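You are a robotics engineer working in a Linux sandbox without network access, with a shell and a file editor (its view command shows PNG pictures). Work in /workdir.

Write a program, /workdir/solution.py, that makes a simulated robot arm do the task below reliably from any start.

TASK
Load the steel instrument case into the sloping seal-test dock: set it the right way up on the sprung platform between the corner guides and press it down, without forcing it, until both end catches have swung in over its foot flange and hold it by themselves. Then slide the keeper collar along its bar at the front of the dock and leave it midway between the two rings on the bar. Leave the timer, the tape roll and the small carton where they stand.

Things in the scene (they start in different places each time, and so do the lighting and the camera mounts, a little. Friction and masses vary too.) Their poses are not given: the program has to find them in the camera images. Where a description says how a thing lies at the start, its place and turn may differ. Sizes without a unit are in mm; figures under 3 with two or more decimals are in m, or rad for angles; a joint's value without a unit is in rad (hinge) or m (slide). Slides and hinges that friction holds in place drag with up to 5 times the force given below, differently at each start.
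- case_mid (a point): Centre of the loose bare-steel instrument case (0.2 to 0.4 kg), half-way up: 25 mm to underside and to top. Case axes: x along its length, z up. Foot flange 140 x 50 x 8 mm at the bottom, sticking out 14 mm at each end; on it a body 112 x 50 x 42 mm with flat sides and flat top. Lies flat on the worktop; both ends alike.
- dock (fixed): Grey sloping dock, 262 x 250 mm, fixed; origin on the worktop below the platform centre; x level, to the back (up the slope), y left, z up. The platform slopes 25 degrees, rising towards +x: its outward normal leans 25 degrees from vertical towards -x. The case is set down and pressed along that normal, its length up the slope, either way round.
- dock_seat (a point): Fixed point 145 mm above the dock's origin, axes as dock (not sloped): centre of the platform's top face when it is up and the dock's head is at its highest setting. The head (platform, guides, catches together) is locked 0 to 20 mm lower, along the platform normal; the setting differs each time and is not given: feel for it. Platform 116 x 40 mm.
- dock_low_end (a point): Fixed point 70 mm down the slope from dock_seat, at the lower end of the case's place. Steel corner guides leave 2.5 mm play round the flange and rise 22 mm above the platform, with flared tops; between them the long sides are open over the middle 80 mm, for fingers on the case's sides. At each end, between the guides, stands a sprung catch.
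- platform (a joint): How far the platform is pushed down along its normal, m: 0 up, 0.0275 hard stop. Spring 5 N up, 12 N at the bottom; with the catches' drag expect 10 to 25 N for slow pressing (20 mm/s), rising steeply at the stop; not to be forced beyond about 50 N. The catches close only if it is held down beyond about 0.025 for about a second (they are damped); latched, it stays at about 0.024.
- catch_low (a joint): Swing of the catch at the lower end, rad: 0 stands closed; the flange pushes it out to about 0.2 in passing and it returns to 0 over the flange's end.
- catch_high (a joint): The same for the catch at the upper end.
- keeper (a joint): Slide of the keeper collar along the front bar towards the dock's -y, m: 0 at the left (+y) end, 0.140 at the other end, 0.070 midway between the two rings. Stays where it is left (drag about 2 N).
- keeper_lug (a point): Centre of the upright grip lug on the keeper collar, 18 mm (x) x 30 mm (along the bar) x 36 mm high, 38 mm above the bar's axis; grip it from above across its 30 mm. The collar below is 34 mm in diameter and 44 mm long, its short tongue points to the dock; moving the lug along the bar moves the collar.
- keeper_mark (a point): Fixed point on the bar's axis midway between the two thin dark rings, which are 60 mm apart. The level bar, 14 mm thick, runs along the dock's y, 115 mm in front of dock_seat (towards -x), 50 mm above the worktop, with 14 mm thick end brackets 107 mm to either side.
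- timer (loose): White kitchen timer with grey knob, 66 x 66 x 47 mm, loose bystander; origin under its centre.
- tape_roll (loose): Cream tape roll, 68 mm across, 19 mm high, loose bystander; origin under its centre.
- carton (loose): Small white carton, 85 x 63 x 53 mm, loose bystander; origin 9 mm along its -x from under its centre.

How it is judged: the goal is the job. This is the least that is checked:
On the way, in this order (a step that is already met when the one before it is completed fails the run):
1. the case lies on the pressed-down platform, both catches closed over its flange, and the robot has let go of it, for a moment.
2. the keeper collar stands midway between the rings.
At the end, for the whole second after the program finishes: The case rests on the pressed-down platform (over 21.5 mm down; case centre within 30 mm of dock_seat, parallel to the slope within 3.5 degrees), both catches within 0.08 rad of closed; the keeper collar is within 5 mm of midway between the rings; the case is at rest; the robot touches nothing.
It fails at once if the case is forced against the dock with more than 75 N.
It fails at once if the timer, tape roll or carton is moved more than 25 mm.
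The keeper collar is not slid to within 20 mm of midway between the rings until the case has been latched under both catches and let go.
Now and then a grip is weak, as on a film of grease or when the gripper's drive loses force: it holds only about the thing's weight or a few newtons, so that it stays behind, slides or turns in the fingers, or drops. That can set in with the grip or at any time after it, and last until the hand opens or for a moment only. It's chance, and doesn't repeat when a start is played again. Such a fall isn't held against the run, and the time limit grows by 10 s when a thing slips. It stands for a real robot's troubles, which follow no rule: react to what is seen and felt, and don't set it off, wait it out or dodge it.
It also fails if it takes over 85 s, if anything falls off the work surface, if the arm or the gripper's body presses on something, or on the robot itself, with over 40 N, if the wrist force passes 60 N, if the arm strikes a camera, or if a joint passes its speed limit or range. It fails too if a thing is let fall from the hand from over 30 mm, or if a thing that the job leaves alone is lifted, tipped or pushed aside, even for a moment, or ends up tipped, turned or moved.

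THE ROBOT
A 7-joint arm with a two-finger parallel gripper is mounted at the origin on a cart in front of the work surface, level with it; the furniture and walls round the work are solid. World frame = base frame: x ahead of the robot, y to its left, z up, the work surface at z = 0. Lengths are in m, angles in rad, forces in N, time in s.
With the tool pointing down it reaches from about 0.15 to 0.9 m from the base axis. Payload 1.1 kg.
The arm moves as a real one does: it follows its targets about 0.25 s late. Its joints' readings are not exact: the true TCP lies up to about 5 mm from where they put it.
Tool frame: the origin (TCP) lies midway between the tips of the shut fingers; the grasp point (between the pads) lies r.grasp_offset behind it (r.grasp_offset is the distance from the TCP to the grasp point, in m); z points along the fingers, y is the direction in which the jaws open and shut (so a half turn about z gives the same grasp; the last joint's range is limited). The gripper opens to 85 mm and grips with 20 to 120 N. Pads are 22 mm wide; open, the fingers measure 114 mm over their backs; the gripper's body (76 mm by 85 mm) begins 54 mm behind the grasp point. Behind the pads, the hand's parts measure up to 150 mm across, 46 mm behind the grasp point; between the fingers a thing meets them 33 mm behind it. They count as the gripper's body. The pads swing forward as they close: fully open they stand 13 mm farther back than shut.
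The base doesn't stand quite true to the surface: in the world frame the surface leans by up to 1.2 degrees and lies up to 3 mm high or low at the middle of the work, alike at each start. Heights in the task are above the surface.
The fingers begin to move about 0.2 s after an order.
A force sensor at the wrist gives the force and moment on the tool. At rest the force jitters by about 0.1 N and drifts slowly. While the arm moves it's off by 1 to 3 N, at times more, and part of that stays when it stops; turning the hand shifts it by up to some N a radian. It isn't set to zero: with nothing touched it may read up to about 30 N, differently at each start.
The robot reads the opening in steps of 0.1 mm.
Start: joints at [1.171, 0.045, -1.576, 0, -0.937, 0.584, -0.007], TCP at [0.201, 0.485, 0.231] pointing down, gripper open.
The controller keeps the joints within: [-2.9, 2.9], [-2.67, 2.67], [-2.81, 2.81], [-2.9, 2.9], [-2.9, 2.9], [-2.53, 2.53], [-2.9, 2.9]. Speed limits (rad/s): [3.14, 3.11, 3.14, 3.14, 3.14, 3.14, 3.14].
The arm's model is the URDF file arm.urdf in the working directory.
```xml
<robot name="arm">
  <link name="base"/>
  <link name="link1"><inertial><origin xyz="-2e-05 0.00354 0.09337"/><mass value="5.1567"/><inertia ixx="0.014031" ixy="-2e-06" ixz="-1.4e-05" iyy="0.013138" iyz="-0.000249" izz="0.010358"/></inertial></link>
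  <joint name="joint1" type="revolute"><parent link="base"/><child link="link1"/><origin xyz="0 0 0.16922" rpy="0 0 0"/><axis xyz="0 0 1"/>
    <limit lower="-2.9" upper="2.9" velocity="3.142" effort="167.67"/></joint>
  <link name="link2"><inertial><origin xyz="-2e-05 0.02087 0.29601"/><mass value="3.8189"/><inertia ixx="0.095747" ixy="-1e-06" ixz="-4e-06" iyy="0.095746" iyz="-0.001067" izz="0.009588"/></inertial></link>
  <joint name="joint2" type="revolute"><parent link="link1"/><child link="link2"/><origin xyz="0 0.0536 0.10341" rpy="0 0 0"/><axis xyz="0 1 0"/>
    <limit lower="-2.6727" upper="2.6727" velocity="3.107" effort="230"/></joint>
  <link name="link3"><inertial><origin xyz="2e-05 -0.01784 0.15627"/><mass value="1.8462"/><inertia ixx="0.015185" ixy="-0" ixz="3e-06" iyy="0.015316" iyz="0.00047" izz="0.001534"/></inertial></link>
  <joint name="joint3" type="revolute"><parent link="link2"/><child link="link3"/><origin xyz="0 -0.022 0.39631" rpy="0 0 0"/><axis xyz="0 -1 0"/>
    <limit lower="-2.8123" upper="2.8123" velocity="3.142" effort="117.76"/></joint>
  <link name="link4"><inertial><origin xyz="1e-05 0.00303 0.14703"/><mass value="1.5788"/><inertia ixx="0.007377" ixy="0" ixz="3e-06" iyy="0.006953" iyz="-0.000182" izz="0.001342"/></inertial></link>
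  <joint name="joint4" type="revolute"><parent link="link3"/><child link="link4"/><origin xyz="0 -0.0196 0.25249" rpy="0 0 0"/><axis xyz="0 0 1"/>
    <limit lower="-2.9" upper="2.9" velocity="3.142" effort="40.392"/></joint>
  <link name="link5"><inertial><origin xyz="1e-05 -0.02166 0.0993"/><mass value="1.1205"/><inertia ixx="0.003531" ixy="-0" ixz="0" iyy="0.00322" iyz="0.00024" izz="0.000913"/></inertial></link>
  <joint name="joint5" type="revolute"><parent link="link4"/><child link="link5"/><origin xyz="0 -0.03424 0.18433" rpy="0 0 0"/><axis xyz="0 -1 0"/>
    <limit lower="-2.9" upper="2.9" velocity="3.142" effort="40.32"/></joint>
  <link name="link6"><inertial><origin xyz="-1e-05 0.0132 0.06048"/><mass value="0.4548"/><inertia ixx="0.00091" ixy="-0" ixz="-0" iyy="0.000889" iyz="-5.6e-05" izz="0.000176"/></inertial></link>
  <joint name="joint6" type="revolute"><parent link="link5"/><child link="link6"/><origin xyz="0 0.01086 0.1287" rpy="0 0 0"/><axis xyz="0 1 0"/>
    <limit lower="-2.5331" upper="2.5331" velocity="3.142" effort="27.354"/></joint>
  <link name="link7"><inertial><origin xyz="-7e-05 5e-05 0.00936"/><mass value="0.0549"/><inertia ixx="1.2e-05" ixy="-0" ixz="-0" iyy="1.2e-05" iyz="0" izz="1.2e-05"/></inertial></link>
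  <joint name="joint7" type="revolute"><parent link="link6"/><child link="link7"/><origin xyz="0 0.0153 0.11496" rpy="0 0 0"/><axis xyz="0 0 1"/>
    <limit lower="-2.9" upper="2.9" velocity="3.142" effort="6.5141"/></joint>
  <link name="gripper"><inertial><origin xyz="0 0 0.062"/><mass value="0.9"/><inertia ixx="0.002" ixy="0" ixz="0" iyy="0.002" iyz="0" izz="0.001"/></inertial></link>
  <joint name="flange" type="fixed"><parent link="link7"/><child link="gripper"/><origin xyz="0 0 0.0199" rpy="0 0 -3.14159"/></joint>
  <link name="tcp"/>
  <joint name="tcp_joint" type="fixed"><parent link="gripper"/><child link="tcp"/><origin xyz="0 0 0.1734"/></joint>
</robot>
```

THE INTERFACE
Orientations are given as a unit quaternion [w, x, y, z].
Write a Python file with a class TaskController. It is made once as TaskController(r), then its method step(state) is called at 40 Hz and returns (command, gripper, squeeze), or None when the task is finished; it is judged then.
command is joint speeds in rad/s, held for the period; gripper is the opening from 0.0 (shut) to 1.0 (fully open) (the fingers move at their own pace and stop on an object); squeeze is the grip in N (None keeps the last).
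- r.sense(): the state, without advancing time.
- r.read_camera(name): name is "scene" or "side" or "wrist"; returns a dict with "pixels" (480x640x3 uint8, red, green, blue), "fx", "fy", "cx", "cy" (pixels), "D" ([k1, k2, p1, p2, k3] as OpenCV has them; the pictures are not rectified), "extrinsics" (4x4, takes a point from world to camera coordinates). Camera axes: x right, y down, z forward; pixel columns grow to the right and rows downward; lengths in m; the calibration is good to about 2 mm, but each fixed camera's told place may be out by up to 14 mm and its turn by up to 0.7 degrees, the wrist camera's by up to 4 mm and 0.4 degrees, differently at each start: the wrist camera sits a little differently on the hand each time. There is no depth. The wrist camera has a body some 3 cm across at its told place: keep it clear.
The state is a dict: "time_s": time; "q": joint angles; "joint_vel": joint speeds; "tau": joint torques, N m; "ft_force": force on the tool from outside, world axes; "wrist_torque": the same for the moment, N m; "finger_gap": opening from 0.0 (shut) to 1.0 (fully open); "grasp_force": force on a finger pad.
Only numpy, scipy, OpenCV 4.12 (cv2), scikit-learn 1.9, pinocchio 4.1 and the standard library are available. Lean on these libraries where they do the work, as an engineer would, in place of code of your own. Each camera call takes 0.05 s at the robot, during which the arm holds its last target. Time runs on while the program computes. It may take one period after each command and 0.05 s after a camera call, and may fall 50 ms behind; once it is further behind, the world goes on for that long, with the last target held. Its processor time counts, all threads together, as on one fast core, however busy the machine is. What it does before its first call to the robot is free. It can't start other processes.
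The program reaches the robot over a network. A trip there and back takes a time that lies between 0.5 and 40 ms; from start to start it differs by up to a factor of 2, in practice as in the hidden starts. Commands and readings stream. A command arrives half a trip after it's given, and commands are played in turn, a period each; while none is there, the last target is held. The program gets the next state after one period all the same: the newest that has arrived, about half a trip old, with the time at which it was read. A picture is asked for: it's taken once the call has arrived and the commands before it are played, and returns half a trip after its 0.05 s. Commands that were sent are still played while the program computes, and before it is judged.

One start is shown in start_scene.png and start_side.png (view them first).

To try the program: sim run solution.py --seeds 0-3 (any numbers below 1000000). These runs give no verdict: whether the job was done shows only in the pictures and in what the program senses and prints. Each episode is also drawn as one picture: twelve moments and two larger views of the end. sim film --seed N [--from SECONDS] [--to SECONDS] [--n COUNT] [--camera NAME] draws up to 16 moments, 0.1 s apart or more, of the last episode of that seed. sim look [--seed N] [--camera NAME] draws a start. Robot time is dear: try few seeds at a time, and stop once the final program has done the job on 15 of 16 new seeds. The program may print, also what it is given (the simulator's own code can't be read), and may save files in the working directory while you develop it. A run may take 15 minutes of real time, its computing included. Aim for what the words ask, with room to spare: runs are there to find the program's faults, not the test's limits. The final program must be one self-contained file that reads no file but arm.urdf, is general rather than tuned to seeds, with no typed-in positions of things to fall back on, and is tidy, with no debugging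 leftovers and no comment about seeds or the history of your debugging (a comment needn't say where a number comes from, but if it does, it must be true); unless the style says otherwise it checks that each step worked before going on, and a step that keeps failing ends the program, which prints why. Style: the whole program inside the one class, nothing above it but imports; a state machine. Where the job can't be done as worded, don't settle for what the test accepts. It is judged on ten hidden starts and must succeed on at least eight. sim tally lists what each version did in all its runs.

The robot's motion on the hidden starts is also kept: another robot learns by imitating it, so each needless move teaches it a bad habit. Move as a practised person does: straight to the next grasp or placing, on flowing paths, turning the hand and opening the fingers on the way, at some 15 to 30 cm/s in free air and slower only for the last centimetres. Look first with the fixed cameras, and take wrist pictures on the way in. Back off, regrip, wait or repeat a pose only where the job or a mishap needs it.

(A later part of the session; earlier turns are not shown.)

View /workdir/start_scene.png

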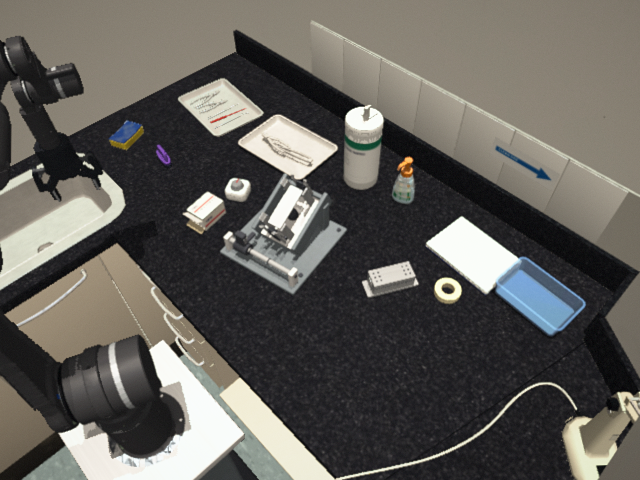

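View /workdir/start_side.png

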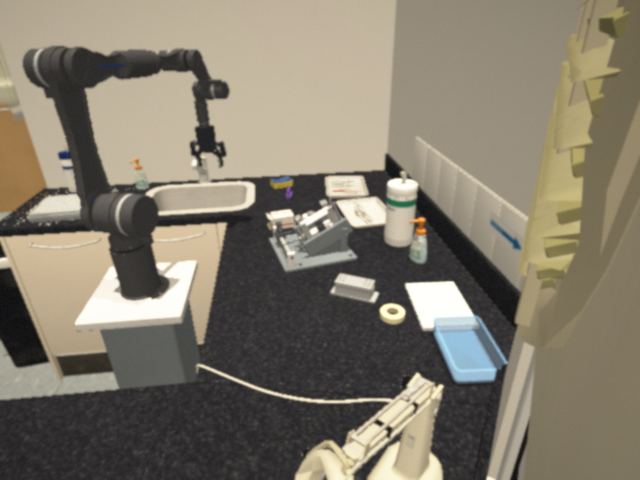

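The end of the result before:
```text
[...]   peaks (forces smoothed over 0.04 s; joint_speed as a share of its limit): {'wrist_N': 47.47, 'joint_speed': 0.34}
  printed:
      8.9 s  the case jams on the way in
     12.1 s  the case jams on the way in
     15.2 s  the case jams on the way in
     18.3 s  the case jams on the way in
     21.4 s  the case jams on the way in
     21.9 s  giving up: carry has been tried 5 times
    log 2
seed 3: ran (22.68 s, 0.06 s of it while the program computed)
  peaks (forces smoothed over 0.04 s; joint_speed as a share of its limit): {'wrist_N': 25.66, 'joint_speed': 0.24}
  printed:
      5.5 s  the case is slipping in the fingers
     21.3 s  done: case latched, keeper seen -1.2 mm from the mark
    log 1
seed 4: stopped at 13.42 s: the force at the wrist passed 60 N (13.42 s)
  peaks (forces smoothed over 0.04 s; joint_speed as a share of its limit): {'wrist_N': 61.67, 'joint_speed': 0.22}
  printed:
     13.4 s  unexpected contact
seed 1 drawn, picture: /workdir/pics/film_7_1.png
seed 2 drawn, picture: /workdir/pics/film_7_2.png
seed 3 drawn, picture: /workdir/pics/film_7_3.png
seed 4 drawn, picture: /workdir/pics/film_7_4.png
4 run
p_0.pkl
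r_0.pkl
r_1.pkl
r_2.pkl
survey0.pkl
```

```bash
cd /workdir; python an.py 2 ft 7.4 9.4 | head -70; sim film --seed 1 --from 12 --to 13.7 --n 12 --camera wrist
```

View /workdir/m.png

View /workdir/pics/film_7_1.png

```text
survey@0.0 reach_case@0.1 grip_case@4.1 carry@4.5 press@7.2 recoil@8.9 carry@9.4 press@10.3 recoil@12.1 carry@12.5 press@13.4 recoil@15.2 carry@15.6 press@16.5 recoil@18.3 carry@18.8 press@19.7 recoil@21.4 carry@21.9 
0.0 dock [599.8  72.3   0.4  -7.3   0.    0.1] [-7.9 70.1] m0.91 s2.1 cpu8 
0.0 dock [868.3 475.3  -0.2 -85.   -0.1   0. ] [-10.3  70. ] m0.61 s0.5 cpu6 
0.0 dock [576.6  53.2   0.2 -88.2  -0.   -0. ] [-8.9 69.9] m0.29 s1.0 cpu8 
0.0 case [ 519.5 -171.6   25.    12.    -0.    -0. ]  m0.95 s10.9 cpu7 
0.0 case [ 889.4 -475.4   25.2   -4.7    0.     0. ]  m0.33 s2.6 cpu8 
0.0 case [482.4 444.2  25.2  13.7  -0.   -0. ]  m0.38 s2.9 cpu7 
1.9 dock [601.4  43.9   5.2  -8.2   0.2   0.2] [-7.7 70.1] m0.79 s1.0 cpu19 
1.9 case [ 519.5 -171.6   25.    12.    -0.    -0. ]  m0.00 s0.0 cpu3 inhand [ -45.7 -331.1 -227.4  -21.9    0.    -0. ] indock [ -98.3 -224.9  -91.4   22.1   23.3    8.8]
2.8 dock [603.5  46.1   4.9  -8.1   0.1   0.3] [-5.8 70. ] m0.89 s1.2 cpu7 
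2.8 case [ 520.8 -192.6   26.2   10.9    0.1   -0. ]  m1.00 s12.0 cpu19 inhand [  20.6 -119.7 -181.4   -2.5    0.    -0.1] indock [ -95.5 -247.8  -90.4   20.8   23.7    8.3]
3.2 dock [604.6  47.6   4.9  -8.   -0.    0.4] [-6.  69.8] m0.89 s0.8 cpu11 
3.2 case [ 521.8 -191.5   25.6   10.9    0.     0.6]  m1.00 s12.0 cpu7 inhand [   9.2  -40.5 -129.1   -0.6   -0.     0.5] indock [ -95.1 -246.6  -91.3   20.8   23.6    8.8]
3.5 dock [604.9  47.2   5.   -8.    0.    0.4] [-5.9 69.8] m0.94 s0.9 cpu7 
3.5 case [ 521.9 -190.9   24.6   10.9    0.     0.6]  m1.00 s12.0 cpu8 inhand [  0.6  -3.  -77.3  -0.1   0.2   0.7] indock [ -95.5 -245.9  -92.2   20.8   23.6    8.9]
4.5 case [ 522.  -191.8   24.5   10.8    0.1    0.6]  m0.98 s6.0 cpu15 inhand [-1.2 -0.2 10.8 -0.1  0.3  0.1] indock [ -95.3 -246.8  -92.4   20.7   23.7    8.8]
4.5 dock [603.5  46.1   4.9  -8.1   0.1   0.3] [-5.8 70. ] m0.00 s0.0 cpu4 
5.1 case [ 518.4 -190.5   49.9   10.8    0.5    0.8]  m0.98 s6.0 cpu19 inhand [-1.2 -0.2 10.8 -0.1  0.2  0.1] indock [ -88.  -245.9  -67.8   20.8   24.1    9.1]
5.1 dock [604.1  47.4   5.9  -8.1  -0.    0.3] [-6.1 69.7] m0.91 s0.0 cpu8 
5.4 case [ 522.1 -187.   114.8    9.3   -1.9    0.5]  m0.98 s6.0 cpu11 inhand [-1.2 -0.2 10.7 -0.1  0.2  0. ] indock [ -57.8 -241.6  -10.4   18.8   21.9    7.9]
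5.4 dock [604.8  48.    5.7  -8.1   0.    0.3] [-5.9 69.7] m0.95 s1.0 cpu7 
6.3 case [537.9 -43.  264.   -6.6 -22.1   0.3]  m0.99 s6.0 cpu11 inhand [-1.4 -0.2 10.4 -0.1  0.3  0. ] indock [  0.6 -96.  126.2   1.5   2.9   0.6]
6.3 dock [603.5  49.5   8.1  -8.1  -0.1   0.7] [-5.9 68.9] m0.67 s0.9 cpu8 
6.6 case [553.3  21.7 259.7  -8.5 -24.9   0.9]  m0.98 s6.0 cpu11 inhand [-1.3 -0.2 10.6 -0.1  0.3  0. ] indock [  4.1 -31.4 116.2  -0.1   0.1   0. ]
6.6 dock [602.1  52.1   3.9  -8.    0.1   0.8] [-5.8 69.5] m0.96 s1.9 cpu3 
6.9 case [569.2  48.1 229.3  -8.7 -25.2   1.1]  m1.00 s6.0 cpu12 inhand [-1.4 -0.1 10.4 -0.2  0.3  0.2] indock [ 4.6 -5.2 86.6 -0.2 -0.3  0.1]
6.9 dock [601.5  52.1   3.1  -8.    0.2   0.9] [-5.7 69.5] m1.00 s1.6 cpu12 
8.6 case [594.3  50.3 158.4  -8.4 -24.4   0.9]  m0.98 s6.0 cpu11 inhand [-1.4 -0.1 10.6 -0.2  0.3  0.2] indock [-2.3 -0.3 12.4 -0.   0.4 -0.1]
8.6 dock [601.3  52.1   3.   -8.    0.2   0.9] [-5.7 69.5] m0.96 s0.0 cpu7 
9.4 case [591.   48.9 165.6  -8.6 -24.5   0.9]  m0.98 s6.0 cpu16 inhand [-1.4 -0.1 10.5 -0.2  0.3  0.2] indock [-1.9 -1.9 20.3 -0.2  0.3 -0.2]
9.4 dock [601.   52.    3.3  -8.    0.2   1. ] [-5.6 69.5] m0.97 s0.2 cpu11 
9.9 case [577.2  51.7 192.6  -8.4 -24.1   0.9]  m1.00 s6.0 cpu20 inhand [-1.4 -0.1 10.6 -0.2  0.4  0.2] indock [-3.3 -0.4 50.4 -0.   0.7 -0.2]
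9.9 dock [601.   52.    3.8  -8.    0.2   1. ] [-5.6 69.5] m0.97 s1.0 cpu12 
9.9 case [574.7  52.6 204.   -8.4 -24.5   1. ]  m1.00 s6.0 cpu19 inhand [-1.4 -0.1 10.5 -0.2  0.4  0.3] indock [-1.1  0.4 61.3 -0.   0.3 -0. ]
9.9 dock [601.2  52.    3.8  -8.    0.2   1. ] [-5.6 69.5] m0.99 s1.2 cpu11 
11.7 case [594.3  50.  159.   -8.5 -24.5   0.9]  m0.98 s6.0 cpu11 inhand [-1.4 -0.1 10.7 -0.2  0.3  0.2] indock [-2.1 -0.3 12.2 -0.   0.3 -0.1]
11.7 dock [601.1  52.1   3.2  -8.    0.2   1. ] [-5.6 69.5] m0.94 s0.0 cpu12 
12.5 case [591.   48.6 165.6  -8.6 -24.5   0.9]  m0.98 s6.0 cpu20 inhand [-1.4 -0.1 10.5 -0.2  0.3  0.2] indock [-1.9 -2.  20.1 -0.2  0.3 -0.3]
12.5 dock [600.9  52.    3.4  -8.    0.3   1. ] [-5.6 69.5] m0.97 s0.2 cpu11 
13.0 case [577.2  51.4 192.6  -8.5 -24.1   0.9]  m1.00 s6.0 cpu20 inhand [-1.4 -0.  10.6 -0.2  0.4  0.3] indock [-3.4 -0.7 50.2 -0.1  0.7 -0.2]
13.0 dock [601.   52.    3.8  -8.    0.3   1. ] [-5.6 69.5] m0.97 s1.0 cpu12 
13.1 case [574.7  52.3 203.9  -8.4 -24.4   1. ]  m1.00 s6.0 cpu16 inhand [-1.4 -0.  10.6 -0.1  0.4  0.3] indock [-1.2  0.1 61.3 -0.   0.3 -0. ]
13.1 dock [601.2  52.    3.8  -8.    0.2   1. ] [-5.6 69.5] m0.99 s1.2 cpu12 
14.8 case [594.4  49.9 159.   -8.5 -24.5   0.9]  m0.98 s6.0 cpu20 inhand [-1.4 -0.1 10.7 -0.2  0.3  0.2] indock [-2.2 -0.3 12.2 -0.1  0.3 -0.2]
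14.8 dock [601.1  52.    3.2  -8.    0.3   1. ] [-5.6 69.5] m0.94 s0.0 cpu11 
15.6 case [590.9  48.5 165.6  -8.6 -24.5   0.9]  m0.98 s6.0 cpu20 inhand [-1.4 -0.1 10.4 -0.2  0.3  0.2] indock [-1.9 -2.1 20.1 -0.2  0.2 -0.3]
15.6 dock [600.9  52.    3.4  -7.9   0.3   1. ] [-5.6 69.5] m0.97 s0.2 cpu11 
16.1 case [577.1  51.3 192.7  -8.5 -24.1   0.9]  m1.00 s6.0 cpu16 inhand [-1.4 -0.  10.6 -0.2  0.4  0.3] indock [-3.4 -0.8 50.4 -0.1  0.6 -0.2]
16.1 dock [600.9  52.    3.8  -8.    0.3   1. ] [-5.6 69.5] m0.97 s1.0 cpu12 
16.2 case [574.5  52.3 204.   -8.4 -24.4   1. ]  m1.00 s6.0 cpu17 inhand [-1.4 -0.  10.6 -0.2  0.4  0.3] indock [-1.2  0.  61.4 -0.   0.3 -0.1]
16.2 dock [601.2  52.    3.8  -8.    0.2   1. ] [-5.6 69.5] m0.99 s1.2 cpu12 
17.9 case [594.3  49.9 159.   -8.5 -24.4   1. ]  m0.98 s6.0 cpu20 inhand [-1.4 -0.1 10.7 -0.2  0.4  0.2] indock [-2.2 -0.3 12.2 -0.   0.3 -0.1]
17.9 dock [601.1  52.1   3.2  -8.    0.3   1. ] [-5.6 69.5] m0.94 s0.0 cpu11 
18.8 case [591.   48.6 165.5  -8.6 -24.5   0.9]  m0.98 s6.0 cpu16 inhand [-1.4 -0.1 10.5 -0.2  0.3  0.2] indock [-1.9 -2.  20.1 -0.2  0.2 -0.3]
18.8 dock [600.9  52.    3.4  -7.9   0.3   1. ] [-5.6 69.5] m0.97 s0.2 cpu15 
19.2 case [577.1  51.4 192.5  -8.5 -24.1   0.9]  m1.00 s6.0 cpu20 inhand [-1.4 -0.  10.6 -0.2  0.4  0.3] indock [-3.5 -0.7 50.2 -0.1  0.6 -0.2]
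19.2 dock [601.   52.    3.8  -8.    0.3   1. ] [-5.6 69.5] m0.97 s1.0 cpu11 
19.3 case [574.6  52.3 203.9  -8.4 -24.5   1. ]  m1.00 s6.0 cpu15 inhand [-1.4 -0.1 10.6 -0.1  0.4  0.3] indock [-1.3  0.1 61.3 -0.   0.3 -0.1]
19.3 dock [601.2  52.    3.8  -8.    0.2   1. ] [-5.6 69.5] m0.99 s1.2 cpu12 
21.1 case [594.3  50.  159.   -8.5 -24.4   1. ]  m0.98 s6.0 cpu16 inhand [-1.4 -0.1 10.7 -0.2  0.3  0.2] indock [-2.2 -0.3 12.2 -0.   0.3 -0.1]
21.1 dock [601.1  52.    3.2  -8.    0.3   1. ] [-5.6 69.5] m0.96 s0.0 cpu8 
7.45 [587.8  51.7 184.1  -8.2 -25.2   0.8] [  4.2  -1.  -11.8] [-0.4 -0.5 -0.2] 48.9 75.7
7.53 [589.1  52.  181.2  -8.2 -25.2   0.8] [  4.2  -1.4 -11.5] [-0.1 -0.3  0. ] 48.9 75.7
7.60 [590.3  52.3 178.3  -8.1 -25.2   0.8] [  4.2  -1.8 -11.4] [-0.2 -0.4  0.2] 48.9 75.7
7.67 [591.6  52.3 175.5  -8.1 -25.2   0.8] [  4.2  -1.9 -11.3] [-0.2 -0.4 -0. ] 48.9 75.7
7.75 [592.8  51.9 172.6  -8.1 -25.2   0.8] [  4.2  -1.7 -11.2] [-0.4 -0.4 -0.5] 48.9 75.7
7.83 [594.1  51.4 169.8  -8.2 -25.2   0.8] [  4.2  -1.3 -11.1] [-0.7 -0.4 -0.1] 48.9 75.7
7.90 [595.4  51.  167.1  -8.2 -25.2   0.8] [  4.2  -1.  -11.1] [-0.8 -0.7 -0.1] 48.9 75.7
7.97 [596.7  50.6 164.3  -8.2 -25.2   0.8] [ 3.5 -0.8 -9.7] [-0.7 -0.5  0. ] 48.9 75.7
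8.05 [597.9  50.4 161.5  -8.2 -25.2   0.8] [ 2.9 -0.5 -8.3] [-0.4 -0.2  0.1] 48.9 75.7
picture: /workdir/pics/part_0_1.png
Exception ignored on flushing sys.stdout:
BrokenPipeError: [Errno 32] Broken pipe
```

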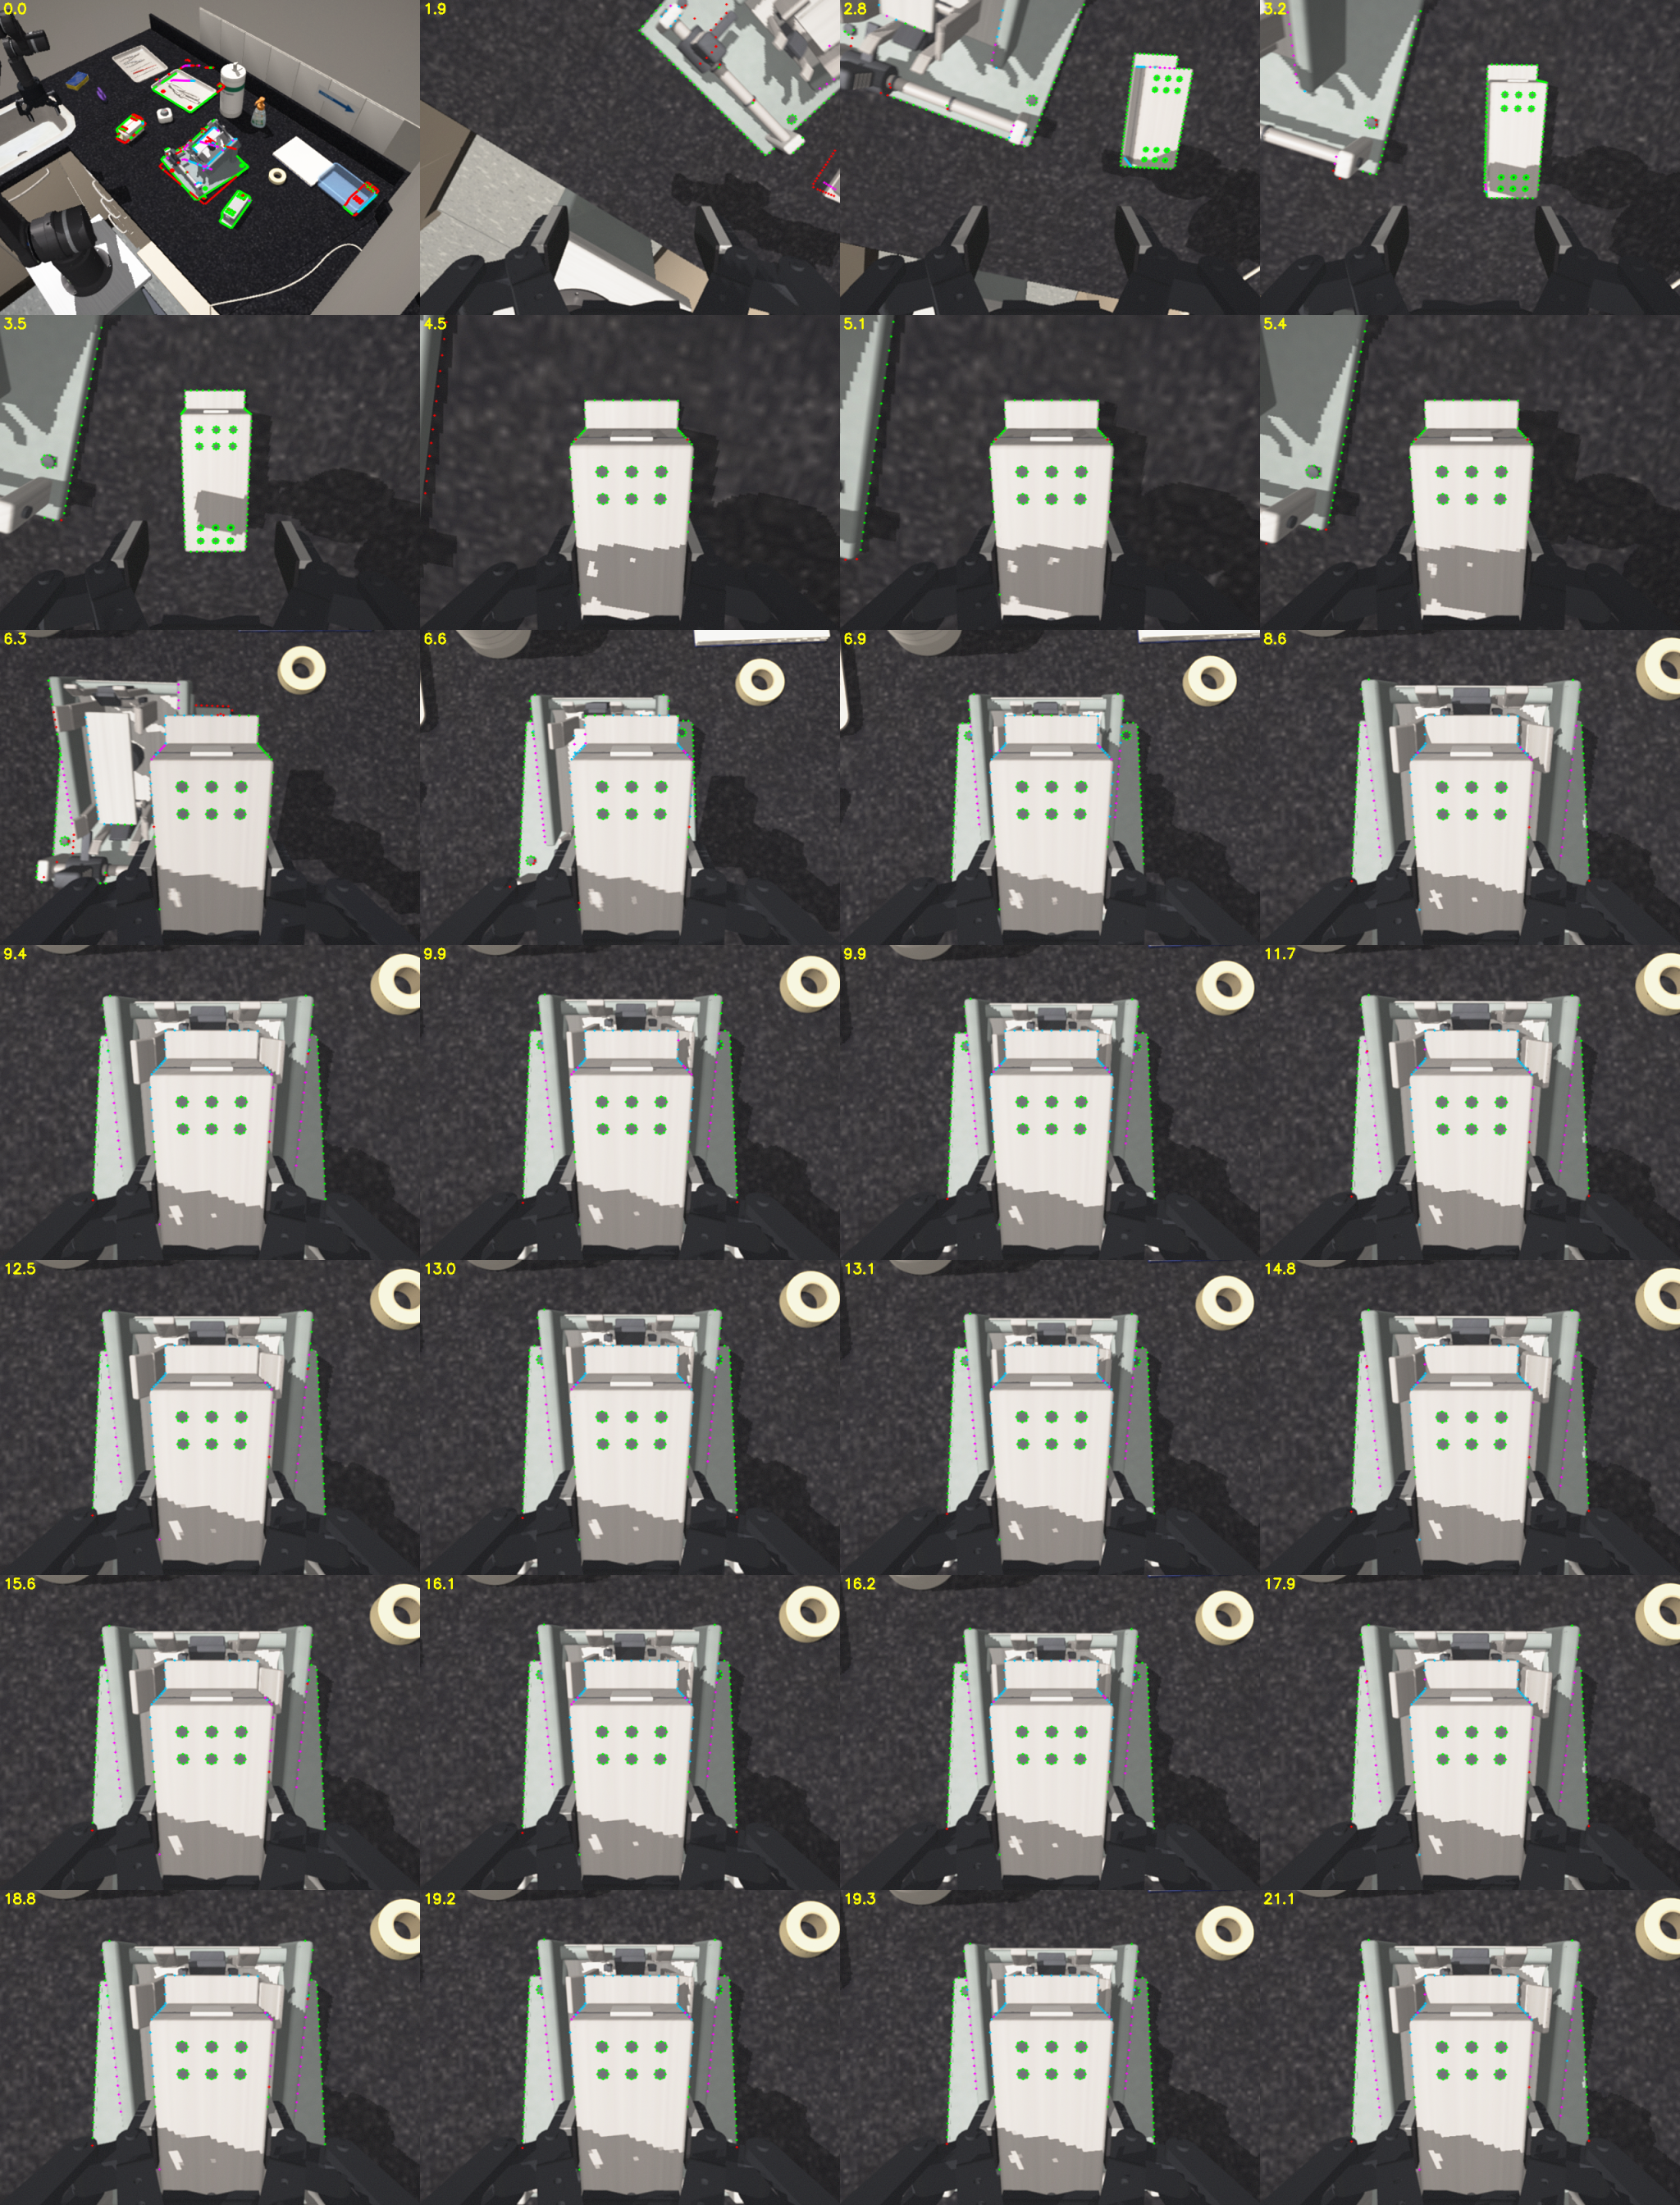

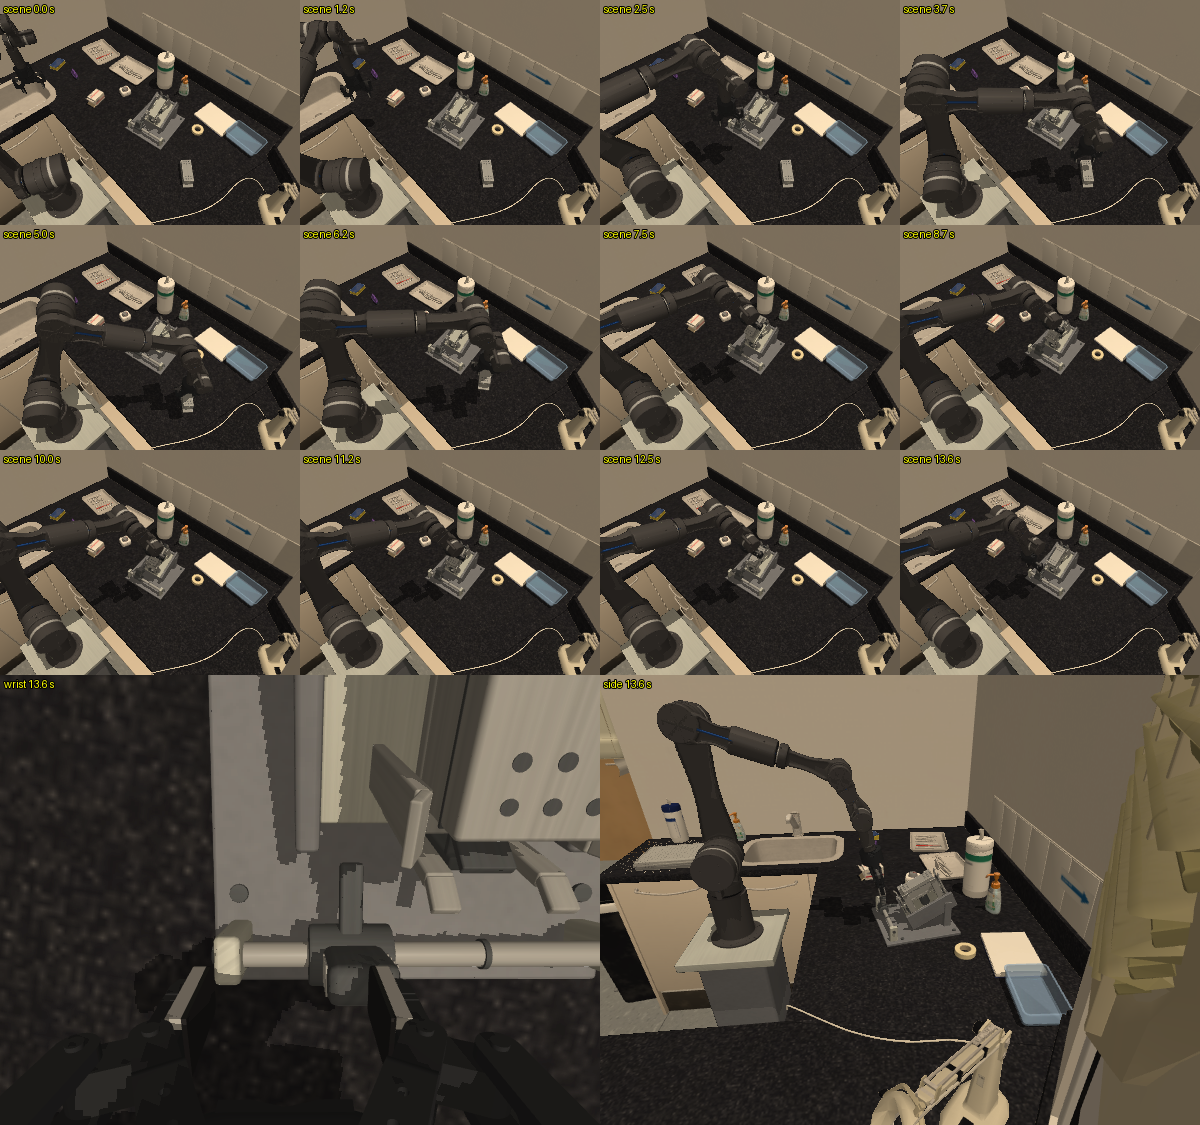

